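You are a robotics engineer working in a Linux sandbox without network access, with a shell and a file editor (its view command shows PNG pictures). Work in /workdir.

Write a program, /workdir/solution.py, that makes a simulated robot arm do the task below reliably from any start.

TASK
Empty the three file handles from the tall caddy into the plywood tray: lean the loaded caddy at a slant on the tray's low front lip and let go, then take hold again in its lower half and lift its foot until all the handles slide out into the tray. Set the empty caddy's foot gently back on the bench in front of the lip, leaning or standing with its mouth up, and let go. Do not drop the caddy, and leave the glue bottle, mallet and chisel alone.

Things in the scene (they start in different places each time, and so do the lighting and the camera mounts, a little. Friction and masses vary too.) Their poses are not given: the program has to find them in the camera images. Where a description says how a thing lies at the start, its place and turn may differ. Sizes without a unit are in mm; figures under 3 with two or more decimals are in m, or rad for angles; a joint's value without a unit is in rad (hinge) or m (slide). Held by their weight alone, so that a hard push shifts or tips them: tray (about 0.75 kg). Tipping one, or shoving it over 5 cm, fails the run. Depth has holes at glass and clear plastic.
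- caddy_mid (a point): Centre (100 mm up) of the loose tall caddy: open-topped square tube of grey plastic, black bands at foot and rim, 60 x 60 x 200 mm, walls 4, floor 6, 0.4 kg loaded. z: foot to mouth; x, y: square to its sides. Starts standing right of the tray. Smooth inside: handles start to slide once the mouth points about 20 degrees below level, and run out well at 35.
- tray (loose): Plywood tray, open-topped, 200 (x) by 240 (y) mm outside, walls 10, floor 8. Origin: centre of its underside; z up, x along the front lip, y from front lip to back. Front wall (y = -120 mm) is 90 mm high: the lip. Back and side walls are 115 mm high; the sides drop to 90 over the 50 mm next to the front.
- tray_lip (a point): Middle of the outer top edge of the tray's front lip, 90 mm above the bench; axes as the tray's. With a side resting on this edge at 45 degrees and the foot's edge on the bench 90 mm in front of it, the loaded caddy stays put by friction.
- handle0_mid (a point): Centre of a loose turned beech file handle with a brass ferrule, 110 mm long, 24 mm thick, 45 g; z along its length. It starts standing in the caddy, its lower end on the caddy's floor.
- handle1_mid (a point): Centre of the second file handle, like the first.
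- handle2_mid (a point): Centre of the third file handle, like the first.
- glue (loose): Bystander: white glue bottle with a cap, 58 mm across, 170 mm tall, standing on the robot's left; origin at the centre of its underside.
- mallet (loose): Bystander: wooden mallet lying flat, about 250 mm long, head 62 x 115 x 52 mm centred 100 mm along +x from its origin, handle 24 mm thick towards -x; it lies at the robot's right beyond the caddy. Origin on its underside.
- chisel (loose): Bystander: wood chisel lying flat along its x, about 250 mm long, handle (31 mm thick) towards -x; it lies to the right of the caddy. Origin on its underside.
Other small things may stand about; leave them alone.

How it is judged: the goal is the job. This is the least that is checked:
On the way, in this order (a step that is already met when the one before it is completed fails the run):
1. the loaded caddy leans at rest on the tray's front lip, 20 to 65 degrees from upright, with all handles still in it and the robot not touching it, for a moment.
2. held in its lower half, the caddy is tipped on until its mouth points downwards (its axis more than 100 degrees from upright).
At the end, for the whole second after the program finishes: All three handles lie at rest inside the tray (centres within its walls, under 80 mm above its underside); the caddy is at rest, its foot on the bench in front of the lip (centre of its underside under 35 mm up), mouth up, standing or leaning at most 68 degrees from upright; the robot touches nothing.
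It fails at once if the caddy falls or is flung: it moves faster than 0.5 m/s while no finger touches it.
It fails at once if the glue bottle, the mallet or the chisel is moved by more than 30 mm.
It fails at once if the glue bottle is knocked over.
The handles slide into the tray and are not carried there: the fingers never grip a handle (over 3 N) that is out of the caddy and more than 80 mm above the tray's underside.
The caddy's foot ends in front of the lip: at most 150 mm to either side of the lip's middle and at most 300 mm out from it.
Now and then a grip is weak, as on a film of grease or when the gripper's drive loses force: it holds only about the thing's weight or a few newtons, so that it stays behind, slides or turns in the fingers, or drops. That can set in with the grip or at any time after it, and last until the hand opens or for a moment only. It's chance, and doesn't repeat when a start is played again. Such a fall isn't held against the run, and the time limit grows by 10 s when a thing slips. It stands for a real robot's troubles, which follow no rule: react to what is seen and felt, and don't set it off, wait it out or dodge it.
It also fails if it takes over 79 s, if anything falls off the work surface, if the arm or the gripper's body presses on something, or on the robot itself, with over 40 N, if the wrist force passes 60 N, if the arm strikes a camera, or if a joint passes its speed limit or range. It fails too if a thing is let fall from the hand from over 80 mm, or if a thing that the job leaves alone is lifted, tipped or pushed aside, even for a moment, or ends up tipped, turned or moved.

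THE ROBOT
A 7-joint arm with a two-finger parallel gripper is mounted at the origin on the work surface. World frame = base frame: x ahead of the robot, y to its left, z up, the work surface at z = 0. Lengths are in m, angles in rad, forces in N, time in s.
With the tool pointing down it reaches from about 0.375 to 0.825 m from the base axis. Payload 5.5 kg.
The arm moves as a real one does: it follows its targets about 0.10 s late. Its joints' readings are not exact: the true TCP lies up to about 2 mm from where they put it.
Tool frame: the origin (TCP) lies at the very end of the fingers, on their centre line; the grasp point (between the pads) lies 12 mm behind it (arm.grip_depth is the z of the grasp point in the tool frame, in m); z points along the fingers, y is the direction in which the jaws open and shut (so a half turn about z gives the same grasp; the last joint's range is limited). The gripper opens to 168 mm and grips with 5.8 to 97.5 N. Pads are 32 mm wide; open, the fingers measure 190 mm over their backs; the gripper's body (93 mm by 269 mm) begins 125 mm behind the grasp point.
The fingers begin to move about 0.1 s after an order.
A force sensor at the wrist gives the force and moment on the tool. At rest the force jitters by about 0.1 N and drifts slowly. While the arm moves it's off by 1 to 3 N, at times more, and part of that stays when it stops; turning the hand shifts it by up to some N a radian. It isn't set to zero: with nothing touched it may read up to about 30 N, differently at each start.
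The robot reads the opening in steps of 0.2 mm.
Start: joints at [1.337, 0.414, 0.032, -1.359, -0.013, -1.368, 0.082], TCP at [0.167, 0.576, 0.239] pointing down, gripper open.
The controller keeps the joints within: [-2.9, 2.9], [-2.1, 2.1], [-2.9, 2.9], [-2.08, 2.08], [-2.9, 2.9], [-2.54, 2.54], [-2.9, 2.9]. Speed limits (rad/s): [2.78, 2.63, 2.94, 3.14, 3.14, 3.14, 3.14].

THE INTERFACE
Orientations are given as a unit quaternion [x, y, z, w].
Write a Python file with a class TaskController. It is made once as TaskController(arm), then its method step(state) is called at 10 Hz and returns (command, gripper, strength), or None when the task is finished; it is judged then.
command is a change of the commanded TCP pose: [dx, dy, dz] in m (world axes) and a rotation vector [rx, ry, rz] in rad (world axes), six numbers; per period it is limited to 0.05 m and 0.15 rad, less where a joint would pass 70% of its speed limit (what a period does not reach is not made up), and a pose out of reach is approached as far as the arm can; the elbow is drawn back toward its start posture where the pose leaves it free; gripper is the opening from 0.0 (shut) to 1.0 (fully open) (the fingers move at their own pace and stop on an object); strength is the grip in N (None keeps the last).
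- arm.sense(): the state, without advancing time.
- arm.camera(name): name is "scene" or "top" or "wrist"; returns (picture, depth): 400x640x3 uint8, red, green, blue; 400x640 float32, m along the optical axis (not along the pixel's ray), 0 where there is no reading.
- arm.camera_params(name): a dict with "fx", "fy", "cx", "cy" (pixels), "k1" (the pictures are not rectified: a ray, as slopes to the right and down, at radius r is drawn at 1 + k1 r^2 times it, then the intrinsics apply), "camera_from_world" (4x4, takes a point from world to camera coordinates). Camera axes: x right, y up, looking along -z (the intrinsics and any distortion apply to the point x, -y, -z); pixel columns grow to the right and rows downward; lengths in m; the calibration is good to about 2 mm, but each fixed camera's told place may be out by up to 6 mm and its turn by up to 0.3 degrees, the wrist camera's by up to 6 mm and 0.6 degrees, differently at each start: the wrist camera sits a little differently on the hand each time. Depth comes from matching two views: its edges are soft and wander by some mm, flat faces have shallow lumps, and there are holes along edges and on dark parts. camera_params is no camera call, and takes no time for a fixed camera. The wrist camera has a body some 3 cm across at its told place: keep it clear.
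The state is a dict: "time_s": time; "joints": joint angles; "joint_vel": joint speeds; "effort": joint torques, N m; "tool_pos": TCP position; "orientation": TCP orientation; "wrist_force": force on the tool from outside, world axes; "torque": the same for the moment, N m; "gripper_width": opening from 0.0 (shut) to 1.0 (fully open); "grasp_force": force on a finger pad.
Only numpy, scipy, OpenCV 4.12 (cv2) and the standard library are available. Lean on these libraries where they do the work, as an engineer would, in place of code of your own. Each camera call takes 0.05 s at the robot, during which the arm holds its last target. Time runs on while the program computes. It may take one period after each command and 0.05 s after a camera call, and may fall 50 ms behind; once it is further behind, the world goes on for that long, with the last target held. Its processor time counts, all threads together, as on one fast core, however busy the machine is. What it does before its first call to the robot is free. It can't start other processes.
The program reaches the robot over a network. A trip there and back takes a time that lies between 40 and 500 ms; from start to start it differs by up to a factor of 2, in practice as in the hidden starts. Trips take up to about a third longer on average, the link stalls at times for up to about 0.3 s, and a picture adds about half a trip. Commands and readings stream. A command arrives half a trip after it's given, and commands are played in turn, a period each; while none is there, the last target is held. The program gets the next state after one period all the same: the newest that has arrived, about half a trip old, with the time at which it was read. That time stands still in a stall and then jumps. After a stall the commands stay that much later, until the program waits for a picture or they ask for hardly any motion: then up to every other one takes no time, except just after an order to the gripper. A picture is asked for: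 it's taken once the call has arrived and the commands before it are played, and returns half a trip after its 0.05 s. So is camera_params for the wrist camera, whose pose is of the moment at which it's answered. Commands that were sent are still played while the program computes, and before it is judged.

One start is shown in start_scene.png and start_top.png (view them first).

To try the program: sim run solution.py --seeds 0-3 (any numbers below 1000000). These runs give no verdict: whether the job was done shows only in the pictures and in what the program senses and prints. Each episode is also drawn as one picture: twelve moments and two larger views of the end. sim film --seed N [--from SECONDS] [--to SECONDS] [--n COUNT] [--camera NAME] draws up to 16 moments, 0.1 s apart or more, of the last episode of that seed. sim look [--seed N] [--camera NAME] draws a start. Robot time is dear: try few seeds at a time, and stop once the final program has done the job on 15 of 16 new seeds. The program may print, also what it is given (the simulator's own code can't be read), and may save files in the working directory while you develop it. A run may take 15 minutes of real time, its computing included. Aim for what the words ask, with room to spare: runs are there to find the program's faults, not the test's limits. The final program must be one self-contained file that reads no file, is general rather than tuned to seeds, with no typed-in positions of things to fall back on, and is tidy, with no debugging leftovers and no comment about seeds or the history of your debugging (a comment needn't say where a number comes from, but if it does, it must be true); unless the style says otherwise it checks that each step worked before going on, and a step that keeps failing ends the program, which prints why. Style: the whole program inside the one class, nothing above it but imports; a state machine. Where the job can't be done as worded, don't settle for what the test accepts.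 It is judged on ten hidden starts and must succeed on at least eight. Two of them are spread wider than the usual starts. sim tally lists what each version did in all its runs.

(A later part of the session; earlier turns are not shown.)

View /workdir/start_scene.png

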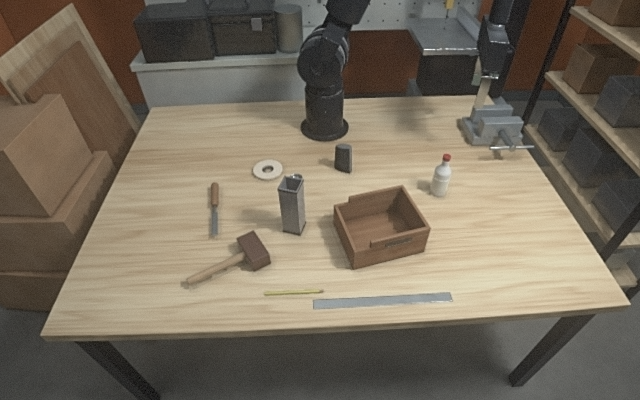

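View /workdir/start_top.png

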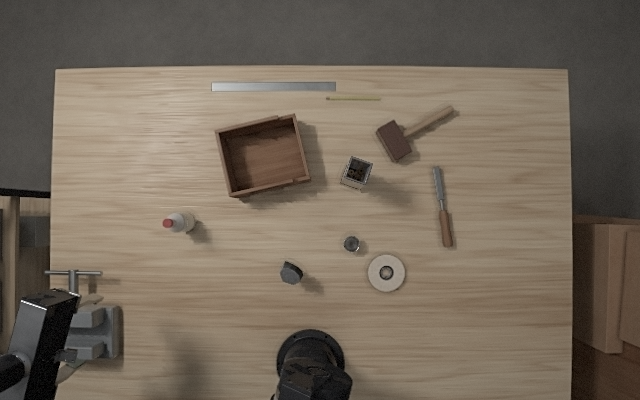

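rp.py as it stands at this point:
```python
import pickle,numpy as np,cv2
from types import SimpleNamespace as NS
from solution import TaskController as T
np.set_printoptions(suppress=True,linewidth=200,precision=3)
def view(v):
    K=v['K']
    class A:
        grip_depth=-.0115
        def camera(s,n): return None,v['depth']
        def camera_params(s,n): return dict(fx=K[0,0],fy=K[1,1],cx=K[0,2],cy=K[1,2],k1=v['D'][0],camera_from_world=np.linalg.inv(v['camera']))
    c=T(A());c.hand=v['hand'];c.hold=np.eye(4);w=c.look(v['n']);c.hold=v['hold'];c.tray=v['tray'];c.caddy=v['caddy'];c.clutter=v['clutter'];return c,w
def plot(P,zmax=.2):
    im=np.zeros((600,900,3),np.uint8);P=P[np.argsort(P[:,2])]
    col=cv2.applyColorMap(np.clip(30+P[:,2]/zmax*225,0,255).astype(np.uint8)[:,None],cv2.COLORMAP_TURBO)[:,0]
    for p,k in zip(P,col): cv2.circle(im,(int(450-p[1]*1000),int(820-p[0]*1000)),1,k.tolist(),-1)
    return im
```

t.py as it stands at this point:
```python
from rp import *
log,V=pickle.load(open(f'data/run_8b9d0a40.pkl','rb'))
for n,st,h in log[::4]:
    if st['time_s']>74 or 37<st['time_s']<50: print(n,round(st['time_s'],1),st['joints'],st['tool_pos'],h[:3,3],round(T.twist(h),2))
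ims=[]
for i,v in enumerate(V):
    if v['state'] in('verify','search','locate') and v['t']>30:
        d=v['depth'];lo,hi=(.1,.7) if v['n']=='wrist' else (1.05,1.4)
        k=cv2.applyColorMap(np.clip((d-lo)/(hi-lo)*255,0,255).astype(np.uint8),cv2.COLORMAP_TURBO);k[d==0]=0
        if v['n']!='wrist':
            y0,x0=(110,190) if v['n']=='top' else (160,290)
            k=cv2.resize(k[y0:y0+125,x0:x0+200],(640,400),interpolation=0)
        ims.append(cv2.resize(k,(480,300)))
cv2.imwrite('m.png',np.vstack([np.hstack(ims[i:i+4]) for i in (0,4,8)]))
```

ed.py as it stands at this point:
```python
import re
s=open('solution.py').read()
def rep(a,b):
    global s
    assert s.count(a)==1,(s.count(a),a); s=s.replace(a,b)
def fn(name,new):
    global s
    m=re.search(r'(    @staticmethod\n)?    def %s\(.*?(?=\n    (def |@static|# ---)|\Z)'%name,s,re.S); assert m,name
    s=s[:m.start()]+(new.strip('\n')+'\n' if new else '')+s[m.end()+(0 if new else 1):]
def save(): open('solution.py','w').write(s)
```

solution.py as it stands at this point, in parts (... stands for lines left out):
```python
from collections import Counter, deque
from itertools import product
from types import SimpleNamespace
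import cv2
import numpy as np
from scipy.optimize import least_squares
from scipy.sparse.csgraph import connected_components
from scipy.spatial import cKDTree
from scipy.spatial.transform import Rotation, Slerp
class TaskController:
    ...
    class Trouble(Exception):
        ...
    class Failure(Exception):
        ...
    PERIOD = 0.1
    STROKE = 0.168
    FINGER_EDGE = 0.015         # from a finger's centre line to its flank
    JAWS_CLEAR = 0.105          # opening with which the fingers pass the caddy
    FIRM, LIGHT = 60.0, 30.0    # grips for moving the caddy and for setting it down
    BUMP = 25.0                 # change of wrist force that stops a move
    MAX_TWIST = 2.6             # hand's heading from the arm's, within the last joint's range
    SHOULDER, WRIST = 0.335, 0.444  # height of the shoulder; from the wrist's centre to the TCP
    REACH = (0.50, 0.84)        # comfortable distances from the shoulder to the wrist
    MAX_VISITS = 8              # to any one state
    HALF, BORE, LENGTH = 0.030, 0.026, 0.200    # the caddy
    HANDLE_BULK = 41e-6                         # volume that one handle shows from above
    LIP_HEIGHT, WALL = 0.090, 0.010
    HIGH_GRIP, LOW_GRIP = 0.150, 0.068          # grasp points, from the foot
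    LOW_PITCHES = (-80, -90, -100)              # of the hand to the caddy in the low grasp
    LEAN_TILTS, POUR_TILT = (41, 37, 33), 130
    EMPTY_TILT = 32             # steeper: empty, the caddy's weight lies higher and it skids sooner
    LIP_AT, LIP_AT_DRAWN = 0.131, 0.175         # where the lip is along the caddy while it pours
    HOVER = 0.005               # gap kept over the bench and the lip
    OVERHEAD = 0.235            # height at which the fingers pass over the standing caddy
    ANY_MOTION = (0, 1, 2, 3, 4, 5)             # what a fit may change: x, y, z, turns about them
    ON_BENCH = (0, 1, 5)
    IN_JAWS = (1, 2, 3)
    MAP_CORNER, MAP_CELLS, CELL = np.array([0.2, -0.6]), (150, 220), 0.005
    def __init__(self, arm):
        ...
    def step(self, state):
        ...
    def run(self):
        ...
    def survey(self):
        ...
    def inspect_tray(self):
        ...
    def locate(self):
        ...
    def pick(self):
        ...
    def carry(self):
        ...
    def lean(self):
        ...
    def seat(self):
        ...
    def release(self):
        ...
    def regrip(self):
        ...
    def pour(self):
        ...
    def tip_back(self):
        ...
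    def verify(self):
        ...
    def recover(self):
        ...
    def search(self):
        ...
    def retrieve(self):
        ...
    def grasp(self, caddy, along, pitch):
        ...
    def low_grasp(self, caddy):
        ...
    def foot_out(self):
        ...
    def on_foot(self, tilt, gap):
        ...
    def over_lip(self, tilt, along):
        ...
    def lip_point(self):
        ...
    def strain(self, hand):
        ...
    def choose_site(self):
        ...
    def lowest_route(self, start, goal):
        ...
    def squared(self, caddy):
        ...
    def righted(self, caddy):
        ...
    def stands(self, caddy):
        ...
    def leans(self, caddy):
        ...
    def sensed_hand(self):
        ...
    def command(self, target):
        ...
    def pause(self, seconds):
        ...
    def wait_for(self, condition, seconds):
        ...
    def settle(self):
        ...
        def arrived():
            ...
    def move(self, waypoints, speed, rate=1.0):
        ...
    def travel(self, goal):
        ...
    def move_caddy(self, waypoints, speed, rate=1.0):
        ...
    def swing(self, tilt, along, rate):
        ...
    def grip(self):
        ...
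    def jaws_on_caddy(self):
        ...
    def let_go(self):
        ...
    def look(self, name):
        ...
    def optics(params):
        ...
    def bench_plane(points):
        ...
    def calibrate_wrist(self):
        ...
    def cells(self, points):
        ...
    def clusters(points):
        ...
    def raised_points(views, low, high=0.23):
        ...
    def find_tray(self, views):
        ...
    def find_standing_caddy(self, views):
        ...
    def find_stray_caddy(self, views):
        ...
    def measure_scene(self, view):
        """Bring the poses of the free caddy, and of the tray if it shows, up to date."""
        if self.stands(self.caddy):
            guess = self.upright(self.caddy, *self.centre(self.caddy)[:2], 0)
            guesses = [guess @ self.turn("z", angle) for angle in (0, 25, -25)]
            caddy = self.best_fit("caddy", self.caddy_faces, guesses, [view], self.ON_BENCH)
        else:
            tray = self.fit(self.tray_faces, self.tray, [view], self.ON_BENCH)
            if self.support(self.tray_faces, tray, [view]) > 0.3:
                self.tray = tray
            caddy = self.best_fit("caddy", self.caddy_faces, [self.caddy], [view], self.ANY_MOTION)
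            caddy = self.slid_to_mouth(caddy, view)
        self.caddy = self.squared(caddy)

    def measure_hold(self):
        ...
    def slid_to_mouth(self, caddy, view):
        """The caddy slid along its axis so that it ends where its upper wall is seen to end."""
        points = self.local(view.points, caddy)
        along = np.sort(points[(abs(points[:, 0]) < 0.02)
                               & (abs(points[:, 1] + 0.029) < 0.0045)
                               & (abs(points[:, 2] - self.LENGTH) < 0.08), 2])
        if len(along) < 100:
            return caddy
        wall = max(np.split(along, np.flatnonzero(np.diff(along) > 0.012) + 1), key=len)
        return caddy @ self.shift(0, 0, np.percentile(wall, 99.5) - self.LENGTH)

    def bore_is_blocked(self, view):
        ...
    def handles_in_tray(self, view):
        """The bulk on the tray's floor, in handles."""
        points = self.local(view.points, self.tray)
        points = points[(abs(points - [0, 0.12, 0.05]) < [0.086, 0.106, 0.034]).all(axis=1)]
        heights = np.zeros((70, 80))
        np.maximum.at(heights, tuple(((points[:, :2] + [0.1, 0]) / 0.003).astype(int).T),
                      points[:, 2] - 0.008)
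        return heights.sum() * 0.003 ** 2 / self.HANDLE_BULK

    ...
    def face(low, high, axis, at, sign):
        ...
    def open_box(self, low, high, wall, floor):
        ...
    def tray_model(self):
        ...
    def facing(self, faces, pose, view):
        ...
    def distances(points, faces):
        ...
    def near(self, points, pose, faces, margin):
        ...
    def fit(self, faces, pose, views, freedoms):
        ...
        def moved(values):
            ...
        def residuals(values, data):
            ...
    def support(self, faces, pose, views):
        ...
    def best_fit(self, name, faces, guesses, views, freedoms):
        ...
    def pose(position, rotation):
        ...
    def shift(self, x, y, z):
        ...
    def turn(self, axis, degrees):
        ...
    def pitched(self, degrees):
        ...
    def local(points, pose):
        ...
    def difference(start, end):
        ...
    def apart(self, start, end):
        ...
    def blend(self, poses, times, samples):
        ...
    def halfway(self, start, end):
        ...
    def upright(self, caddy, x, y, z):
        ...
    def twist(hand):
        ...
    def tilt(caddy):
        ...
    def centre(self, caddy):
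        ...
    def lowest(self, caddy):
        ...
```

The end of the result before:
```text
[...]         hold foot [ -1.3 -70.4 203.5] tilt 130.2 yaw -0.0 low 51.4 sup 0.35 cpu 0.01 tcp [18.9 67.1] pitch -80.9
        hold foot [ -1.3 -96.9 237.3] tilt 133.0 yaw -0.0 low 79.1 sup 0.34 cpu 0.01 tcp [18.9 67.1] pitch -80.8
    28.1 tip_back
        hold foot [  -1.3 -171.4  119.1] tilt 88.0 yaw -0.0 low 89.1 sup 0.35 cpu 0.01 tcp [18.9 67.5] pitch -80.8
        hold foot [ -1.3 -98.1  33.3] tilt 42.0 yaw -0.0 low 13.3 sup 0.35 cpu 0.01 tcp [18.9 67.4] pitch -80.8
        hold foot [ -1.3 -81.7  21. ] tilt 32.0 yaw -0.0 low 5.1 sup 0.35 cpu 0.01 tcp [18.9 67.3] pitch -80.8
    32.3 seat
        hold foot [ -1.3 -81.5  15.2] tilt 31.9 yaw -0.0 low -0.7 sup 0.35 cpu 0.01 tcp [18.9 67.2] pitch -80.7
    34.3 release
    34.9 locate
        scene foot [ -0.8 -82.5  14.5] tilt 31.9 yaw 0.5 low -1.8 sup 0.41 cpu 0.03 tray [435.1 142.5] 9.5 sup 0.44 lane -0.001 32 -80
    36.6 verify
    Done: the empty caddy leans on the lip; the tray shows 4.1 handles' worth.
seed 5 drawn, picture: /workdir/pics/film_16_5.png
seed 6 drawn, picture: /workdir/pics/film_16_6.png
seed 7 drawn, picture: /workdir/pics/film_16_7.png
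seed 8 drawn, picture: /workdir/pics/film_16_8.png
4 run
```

```bash
cd /workdir; cat > t.py <<'E'
from rp import *
rows=[]
for f in ('8b9d0a40','94451350','c977fb00'):
    log,V=pickle.load(open(f'data/run_{f}.pkl','rb'))
    v=[v for v in V if v['state']=='pick'][0];c,w=view(v)
    d=v['depth'];k=cv2.applyColorMap(np.clip((d-.12)/.3*255,0,255).astype(np.uint8),cv2.COLORMAP_TURBO);k[d==0]=0
    k=cv2.resize(k[150:330,200:400],(500,450),interpolation=0)
    pl=np.zeros((450,450,3),np.uint8);cad=v['hand']@v['hold']
    raw=c.local(w.lens.rays[d>.11]*d[d>.11,None],np.linalg.inv(w.camera))
    for P,col in((raw,(0,0,255)),(w.points,(255,255,255))):
        P=c.local(P,cad);P=P[(abs(P[:,0])<.02)&(P[:,2]>.1)&(abs(P[:,1])<.05)]
        for p in P: cv2.circle(pl,(int(225+p[1]*4000),int(50+(.2-p[2])*4000)),0,col)
    cv2.rectangle(pl,(105,50),(345,460),(0,255,0))
    c,w=view(V[-1]);P=c.local(w.points,c.tray);P=P[(abs(P-[0,.12,.05])<[.11,.13,.034]).all(1)]
    t=np.zeros((450,450,3),np.uint8);col=cv2.applyColorMap((P[:,2]/.085*255).astype(np.uint8)[:,None],cv2.COLORMAP_TURBO)[:,0]
    for p,q in zip(P,col): cv2.circle(t,(int(225+p[0]*1600),int(420-p[1]*1600)),1,q.tolist())
    cv2.rectangle(t,(87,58),(363,398),(255,255,255))
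    Q=c.local(w.points,c.caddy);Q=Q[abs(Q[:,:2]).max(1)<.018];print(np.histogram(Q[:,2],np.arange(-.02,.23,.02))[0])
    d=V[-1]['depth'];e=cv2.applyColorMap(np.clip((d-.2)/.4*255,0,255).astype(np.uint8),cv2.COLORMAP_TURBO);e[d==0]=0
    rows.append(np.hstack([k,pl,t,cv2.resize(e[:320,150:470],(450,450))]))
cv2.imwrite('m.png',np.vstack(rows))
E
python3 t.py
```

View /workdir/m.png

```text
[  0 348   0   0   0   0   0   0   0   0   0   0]
[  0 359   0   0   0   0   0   0   0   0   0   0]
[  0 400   0   0   0   0   0   0   0   0   0   0]
```

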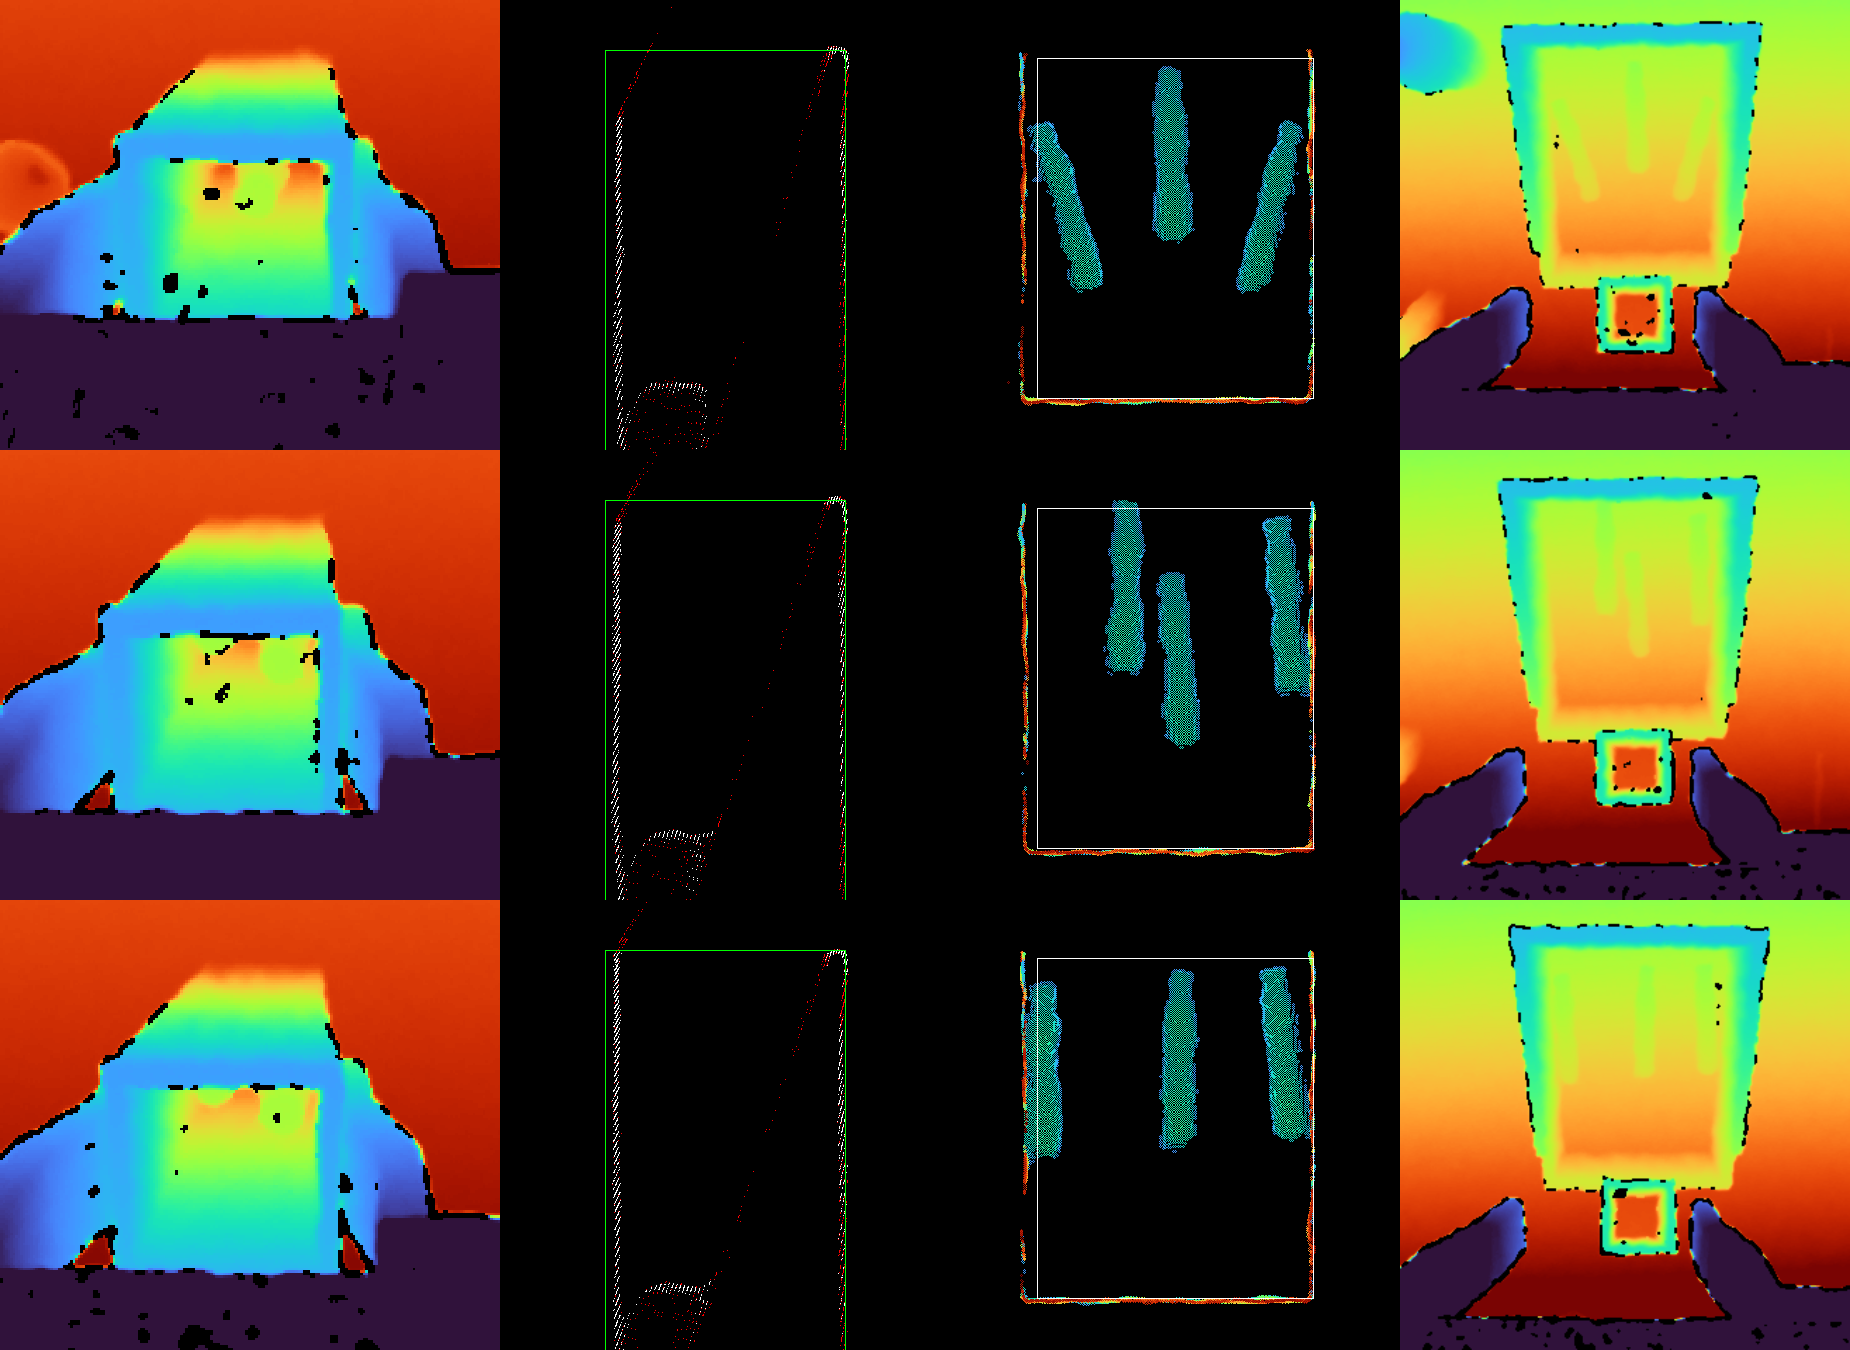

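```bash
cd /workdir; cat > e3.py <<'E'
from ed import *
rep("where its upper wall is seen to end.\"\"\"\n","where its nearest wall is seen to end.\"\"\"\n        side = np.sign(self.local(view.camera[:3, 3], caddy)[1])\n")
rep("(abs(points[:, 1] + 0.029) < 0.0045)","(abs(side * points[:, 1] - 0.029) < 0.0045)")
rep("""        points = self.local(view.points, self.tray)
        points = points[(abs(points - [0, 0.12, 0.05]) < [0.086, 0.106, 0.034]).all(axis=1)]""","""        tray = self.fit(self.tray_faces, self.tray, [view], self.ON_BENCH)
        points = self.local(view.points, tray)
        points = points[(abs(points - [0, 0.12, 0.05]) < [0.085, 0.105, 0.034]).all(axis=1)]""")
save()
E
python3 e3.py; cat > t.py <<'E'
from rp import *
for f in ('8b9d0a40','94451350','c977fb00','25f8c0a0','aaf9e0a0','23131950'):
    log,V=pickle.load(open(f'data/run_{f}.pkl','rb'))
    v=[v for v in V if v['state']=='pick'][0];c,w=view(v)
    k=c.slid_to_mouth(c.fit(c.caddy_faces,v['hand']@v['hold'],[w],c.IN_JAWS),w)
    c,w=view(V[-1]);print(c.lowest(k).round(4),c.handles_in_tray(w))
E
python3 t.py
cat > fault.sh <<'E'
# usage: fault.sh seed state delay mode
cat solution.py dbg.py > dev_fault.py
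cat >> dev_fault.py <<EOF
    on=0
    def FAULT(s,r,st):
        if s.on==0 and s.name=='$2' and st['time_s']-s.t0>=$3: s.on=1; print('    FAULT $4',st['time_s'])
        if s.on==1 and r[1]>.5: s.on=2; s.POUR_TILT=Base.POUR_TILT
        if s.on!=1: return r
        if '$4'=='short': s.POUR_TILT=100; return r
        return (r[0],0.0612/.168,5.8) if '$4'=='loose' else (r[0],0.,5.8)
EOF
sim run dev_fault.py --seeds $1 | sed 's/ cpu [0-9.]*//'
E
bash fault.sh 9 carry 1.5 loose | head -48; bash fault.sh 10 lean 0 weak | head -48;  bash fault.sh 11 pour 2.0 loose
```

```text
0.0006 3.042783467095257
0.0005 3.0380436049846526
-0.0 3.247996264113018
0.0001 3.105243627766172
0.0004 2.9228887423266485
0.0015 3.099469603485209
seed 9: ran (52.97 s, 0.43 s of it while the program computed)
  peaks (forces smoothed over 0.04 s; joint_speed as a share of its limit): {'wrist_N': 7.56, 'joint_speed': 0.49}
  printed:
    0.0 survey
    tag e5c9a688
    0.2 inspect_tray
    3.5 locate
        scene foot [ -33.9 -280.8    0. ] tilt 0.0 yaw -22.8 low 0.0 sup 0.41 tray [529.9  61.9] 9.4 sup 0.07 lane 0.000 41 -80
    5.5 pick
        hold foot [ -33.9 -280.9   -1.1] tilt 0.2 yaw -22.8 low -1.3 sup 0.52 tcp [  0.6 139.6] pitch 0.2
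    8.0 carry
        lift 0.016
        hold foot [ -33.9 -281.    14.9] tilt 0.2 yaw -22.8 low 14.8 sup 0.50 tcp [  0.6 139.6] pitch 0.2
        FAULT loose 9.5667
    Trouble in carry: the caddy is not in the hand.
    10.8 recover
    11.6 search
    14.7 locate
        scene foot [ -23.4 -219.8   -0. ] tilt 0.0 yaw -13.2 low -0.0 sup 0.51 tray [529.9  61.9] 9.4 sup 0.18 lane 0.000 41 -80
    18.1 pick
        hold foot [ -23.4 -219.7   -1. ] tilt 0.1 yaw -13.2 low -1.1 sup 0.52 tcp [  0.3 139.5] pitch 0.1
    20.6 carry
        lift 0.016
        hold foot [ -23.4 -219.7   14.9] tilt 0.1 yaw -13.2 low 14.9 sup 0.50 tcp [  0.2 139.6] pitch 0.1
        hold foot [   0.  -108.3   16. ] tilt 0.0 yaw 0.0 low 16.0 sup 0.49 tcp [  0.3 139.6] pitch 0.1
    22.9 lean
        hold foot [   0.  -107.2   12.7] tilt 14.5 yaw 0.0 low 5.2 sup 0.53 tcp [  0.4 139.4] pitch 0.2
        hold foot [   0.  -104.5   19.6] tilt 29.1 yaw -0.0 low 5.0 sup 0.53 tcp [  0.3 139.4] pitch 0.1
        hold foot [   0.  -101.1   24.1] tilt 40.0 yaw -0.0 low 4.9 sup 0.48 tcp [  0.2 139.4] pitch 0.2
    25.9 seat
        hold foot [   0.  -101.2   18.8] tilt 40.0 yaw -0.0 low -0.5 sup 0.48 tcp [  0.2 139.5] pitch 0.1
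    27.8 release
    28.4 locate
        scene foot [   0.9 -100.    16.7] tilt 40.3 yaw 0.9 low -3.2 sup 0.39 tray [531.6  61. ] 9.4 sup 0.57 lane 0.000 41 -80
    30.9 regrip
        hold foot [   0.9 -100.4   16.9] tilt 40.6 yaw 0.9 low -3.1 sup 0.35 tcp [19.4 64.8] pitch -80.3
    33.0 pour
        hold foot [  -1.2 -118.4   52.4] tilt 56.0 yaw -0.0 low 27.5 sup 0.35 tcp [19.4 65.1] pitch -80.3
        hold foot [  -1.2 -119.8  143.6] tilt 98.0 yaw -0.0 low 86.0 sup 0.34 tcp [19.4 65.2] pitch -80.3
        hold foot [ -1.2 -70.2 203.4] tilt 130.3 yaw -0.0 low 51.2 sup 0.35 tcp [19.3 64.9] pitch -80.6
        hold foot [ -1.2 -96.8 237.6] tilt 133.1 yaw -0.0 low 79.1 sup 0.35 tcp [19.4 65. ] pitch -80.6
    40.1 tip_back
        hold foot [  -1.2 -171.1  118.9] tilt 87.9 yaw -0.0 low 88.9 sup 0.35 tcp [19.3 65. ] pitch -80.6
        hold foot [ -1.2 -98.2  33.3] tilt 42.0 yaw -0.0 low 13.2 sup 0.35 tcp [19.3 65. ] pitch -80.6
        hold foot [ -1.2 -81.8  20.6] tilt 32.0 yaw -0.0 low 4.7 sup 0.34 tcp [19.3 65.4] pitch -80.5
    44.2 seat
        hold foot [ -1.2 -82.   12.7] tilt 32.1 yaw -0.0 low -3.3 sup 0.34 tcp [19.4 65.4] pitch -80.6
    46.6 release
seed 10: ran (50.05 s, 0.42 s of it while the program computed)
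  peaks (forces smoothed over 0.04 s; joint_speed as a share of its limit): {'wrist_N': 6.49, 'joint_speed': 0.6}
  printed:
    0.0 survey
    tag 0d102b40
    0.2 inspect_tray
    3.3 locate
        scene foot [  61.  -365.6    0. ] tilt 0.0 yaw -51.1 low 0.0 sup 0.48 tray [454.5  82.8] -11.8 sup 0.38 lane 0.000 41 -90
    5.5 pick
        hold foot [  61.7 -365.1    0.8] tilt 0.4 yaw -51.1 low 0.6 sup 0.50 tcp [  0.2 137.7] pitch 0.4
    8.0 carry
        lift 0.016
        hold foot [  61.5 -365.2   17. ] tilt 0.4 yaw -51.1 low 16.8 sup 0.52 tcp [  0.2 137.5] pitch 0.4
        hold foot [   0.  -108.2   15.9] tilt 0.0 yaw -0.0 low 15.9 sup 0.51 tcp [  0.2 137.6] pitch 0.4
    11.6 lean
        FAULT weak 11.6417
        hold foot [  0.  -90.9   7.3] tilt 8.4 yaw 0.0 low 2.9 sup 0.54 tcp [ -2.  139.5] pitch 6.5
    Trouble in lean: the caddy slipped by 7 mm and 6 degrees.
    12.7 recover
        hold foot [  0.  -87.9   6.8] tilt 7.3 yaw 0.0 low 3.0 sup 0.55 tcp [ -2.3 139.7] pitch 7.7
        hold foot [  0.  -87.9   4.9] tilt 0.0 yaw 0.0 low 4.9 sup 0.55 tcp [ -2.3 139.8] pitch 7.6
    13.9 seat
        hold foot [  0.  -87.8   1.2] tilt 0.1 yaw 0.0 low 1.1 sup 0.54 tcp [ -2.1 139.5] pitch 7.8
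    15.5 release
    16.0 locate
        scene foot [ -0.5 -86.2  -0. ] tilt 0.0 yaw 0.7 low -0.0 sup 0.46 tray [454.5  82.8] -11.8 sup 0.73 lane 0.000 41 -90
    17.2 pick
        hold foot [ -0.5 -85.8   0.9] tilt 0.4 yaw 0.7 low 0.7 sup 0.51 tcp [  0.6 137.6] pitch 0.4
    19.6 carry
        lift 0.016
        hold foot [ -0.5 -85.9  16.9] tilt 0.4 yaw 0.7 low 16.7 sup 0.52 tcp [  0.6 137.6] pitch 0.4
        hold foot [   0.  -108.5   16. ] tilt 0.1 yaw 0.0 low 16.0 sup 0.52 tcp [  0.6 137.5] pitch 0.3
    21.0 lean
        hold foot [   0.  -106.9   12.4] tilt 14.4 yaw 0.0 low 5.0 sup 0.52 tcp [  0.6 137.5] pitch 0.5
        hold foot [   0.  -104.4   19.4] tilt 29.0 yaw -0.0 low 4.8 sup 0.51 tcp [  0.6 137.7] pitch 0.5
        hold foot [   0.  -101.1   24.1] tilt 39.9 yaw -0.0 low 4.9 sup 0.46 tcp [  0.5 137.7] pitch 0.6
    23.9 seat
        hold foot [   0.  -100.1   19.9] tilt 39.5 yaw -0.0 low 0.8 sup 0.46 tcp [  0.3 137.8] pitch 1.0
    25.3 release
    25.9 locate
        scene foot [   1.4 -101.5   17.3] tilt 40.4 yaw 0.7 low -2.4 sup 0.43 tray [456.2  81.3] -12.2 sup 0.50 lane 0.000 41 -90
    28.5 regrip
        hold foot [   1.5 -102.9   17.8] tilt 40.8 yaw 0.7 low -2.0 sup 0.33 tcp [20.6 68.7] pitch -90.3
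    30.7 pour
        hold foot [   0.  -119.4   51.9] tilt 56.5 yaw 0.0 low 26.9 sup 0.33 tcp [20.1 70.3] pitch -90.8
        hold foot [   0.  -119.4  143.6] tilt 98.0 yaw 0.0 low 85.9 sup 0.35 tcp [20.1 69.9] pitch -90.8
        hold foot [  0.  -70.6 203.6] tilt 130.2 yaw 0.0 low 51.7 sup 0.35 tcp [20.1 69.9] pitch -91.0
        hold foot [  0.  -96.8 237.5] tilt 133.0 yaw 0.0 low 79.0 sup 0.35 tcp [20.1 69.9] pitch -91.0
seed 11: ran (34.48 s, 0.55 s of it while the program computed)
  peaks (forces smoothed over 0.04 s; joint_speed as a share of its limit): {'wrist_N': 5.62, 'joint_speed': 0.37}
  printed:
    0.0 survey
    tag b9a97348
    0.2 inspect_tray
    3.8 locate
        scene foot [-114.6 -110.3    0. ] tilt 0.0 yaw -21.5 low 0.0 sup 0.48 tray [593.2  -3.8] -16.4 sup 0.50 lane 0.000 41 -80
    5.3 pick
        hold foot [-115.1 -111.4    1.3] tilt 0.0 yaw -21.5 low 1.2 sup 0.51 tcp [  1.2 137.2] pitch 0.0
    7.9 carry
        lift 0.016
        hold foot [-114.9 -111.1   16.7] tilt 0.2 yaw -21.5 low 16.6 sup 0.52 tcp [  1.2 137.8] pitch 0.2
        hold foot [   0.  -108.4   16. ] tilt 0.1 yaw 0.0 low 15.9 sup 0.53 tcp [  1.2 137.9] pitch 0.1
    10.1 lean
        hold foot [   0.  -102.5   10.7] tilt 12.8 yaw -0.0 low 4.0 sup 0.54 tcp [  0.1 138.5] pitch 1.8
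        hold foot [  -0.  -104.4   19.6] tilt 29.1 yaw 0.0 low 5.0 sup 0.54 tcp [  0.1 138.5] pitch 1.8
        hold foot [  -0.  -101.1   24.3] tilt 40.0 yaw -0.0 low 5.0 sup 0.44 tcp [  0.1 138.4] pitch 1.8
    13.1 seat
        hold foot [  -0.  -101.    19.9] tilt 39.9 yaw -0.0 low 0.6 sup 0.44 tcp [  0.  138.5] pitch 1.9
    14.8 release
    15.3 locate
        scene foot [  -1.5 -102.    17.5] tilt 40.7 yaw -0.2 low -2.2 sup 0.41 tray [595.4  -5. ] -16.5 sup 0.61 lane 0.000 41 -80
    17.8 regrip
        hold foot [  -1.5 -101.6   18.2] tilt 40.8 yaw -0.2 low -1.4 sup 0.33 tcp [19.3 63.8] pitch -80.0
    20.0 pour
        hold foot [  -1.3 -117.8   52.7] tilt 56.0 yaw -0.0 low 27.9 sup 0.33 tcp [19.3 63.4] pitch -80.0
        FAULT loose 22.0667
        hold foot [  -1.3 -129.5   26. ] tilt 50.8 yaw -0.0 low 2.8 sup 0.53 tcp [-25.3 110.8] pitch -32.8
    Trouble in pour: the caddy slipped by 51 mm and 47 degrees.
    22.7 recover
        hold foot [  -1.3 -125.3   22.3] tilt 49.6 yaw -0.0 low -0.5 sup 0.53 tcp [-28.5 110.5] pitch -31.6
    23.0 tip_back
        hold foot [  -1.3 -122.    20.7] tilt 49.3 yaw 0.0 low -2.1 sup 0.52 tcp [-33.4 123.9] pitch -39.9
    Trouble in tip_back: the caddy slipped by 18 mm and 8 degrees.
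    23.9 recover
        hold foot [  -1.3 -124.4   21.6] tilt 49.6 yaw 0.0 low -1.2 sup 0.54 tcp [-31.8 124.9] pitch -40.2
    24.4 tip_back
        hold foot [  -1.3 -122.8   21.8] tilt 49.2 yaw 0.0 low -0.9 sup 0.49 tcp [-37.1 137.5] pitch -48.4
    Trouble in tip_back: the caddy slipped by 18 mm and 8 degrees.
    25.2 recover
        hold foot [  -1.3 -124.9   22.2] tilt 49.6 yaw 0.0 low -0.7 sup 0.51 tcp [-36.5 138.6] pitch -48.8
    25.7 tip_back
        hold foot [  -1.3 -122.6   21.7] tilt 49.3 yaw 0.0 low -1.0 sup 0.42 tcp [-44.2 150.3] pitch -57.1
    Trouble in tip_back: the caddy slipped by 18 mm and 8 degrees.
    26.6 recover
        hold foot [  -1.3 -124.3   22.3] tilt 49.6 yaw 0.0 low -0.5 sup 0.48 tcp [-43.4 151. ] pitch -57.4
    27.0 tip_back
        hold foot [  -1.3 -121.8   23.1] tilt 49.1 yaw 0.0 low 0.4 sup 0.45 tcp [-51.9 160.2] pitch -65.6
    Trouble in tip_back: the caddy slipped by 16 mm and 8 degrees.
    27.9 recover
        hold foot [  -1.3 -124.7   23.1] tilt 49.7 yaw 0.0 low 0.2 sup 0.45 tcp [-51.5 162. ] pitch -66.1
    28.3 tip_back
        hold foot [  -1.3 -121.4   19.8] tilt 49.1 yaw 0.0 low -2.8 sup 0.39 tcp [-64.  171.8] pitch -74.2
    Trouble in tip_back: the caddy slipped by 18 mm and 8 degrees.
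    29.1 recover
        hold foot [  -1.3 -124.9   21.7] tilt 49.5 yaw 0.0 low -1.1 sup 0.40 tcp [-61.6 172.7] pitch -74.6
    29.5 tip_back
        hold foot [  -1.3 -121.8   22.8] tilt 49.1 yaw -0.0 low 0.2 sup 0.36 tcp [-73.  179.4] pitch -82.7
    Trouble in tip_back: the caddy slipped by 16 mm and 8 degrees.
    30.4 recover
        hold foot [  -1.3 -125.3   22.5] tilt 49.6 yaw -0.0 low -0.3 sup 0.35 tcp [-72.4 181.6] pitch -83.2
    30.8 tip_back
        hold foot [  -1.3 -121.9   23.3] tilt 49.1 yaw 0.0 low 0.6 sup 0.30 tcp [-84.7 186.4] pitch -91.3
    Trouble in tip_back: the caddy slipped by 16 mm and 8 degrees.
    31.6 recover
        hold foot [  -1.3 -125.6   22.7] tilt 49.6 yaw 0.0 low -0.2 sup 0.31 tcp [-84.2 188.9] pitch -91.8
    32.0 tip_back
        hold foot [  -1.3 -121.6   24. ] tilt 49.1 yaw 0.0 low 1.4 sup 0.27 tcp [-96.8 191.3] pitch -99.8
    Trouble in tip_back: the caddy slipped by 15 mm and 8 degrees.
    Giving up in recover: no progress after 8 tries.
seed 11 drawn, picture: /workdir/pics/film_19_11.png
1 run
```

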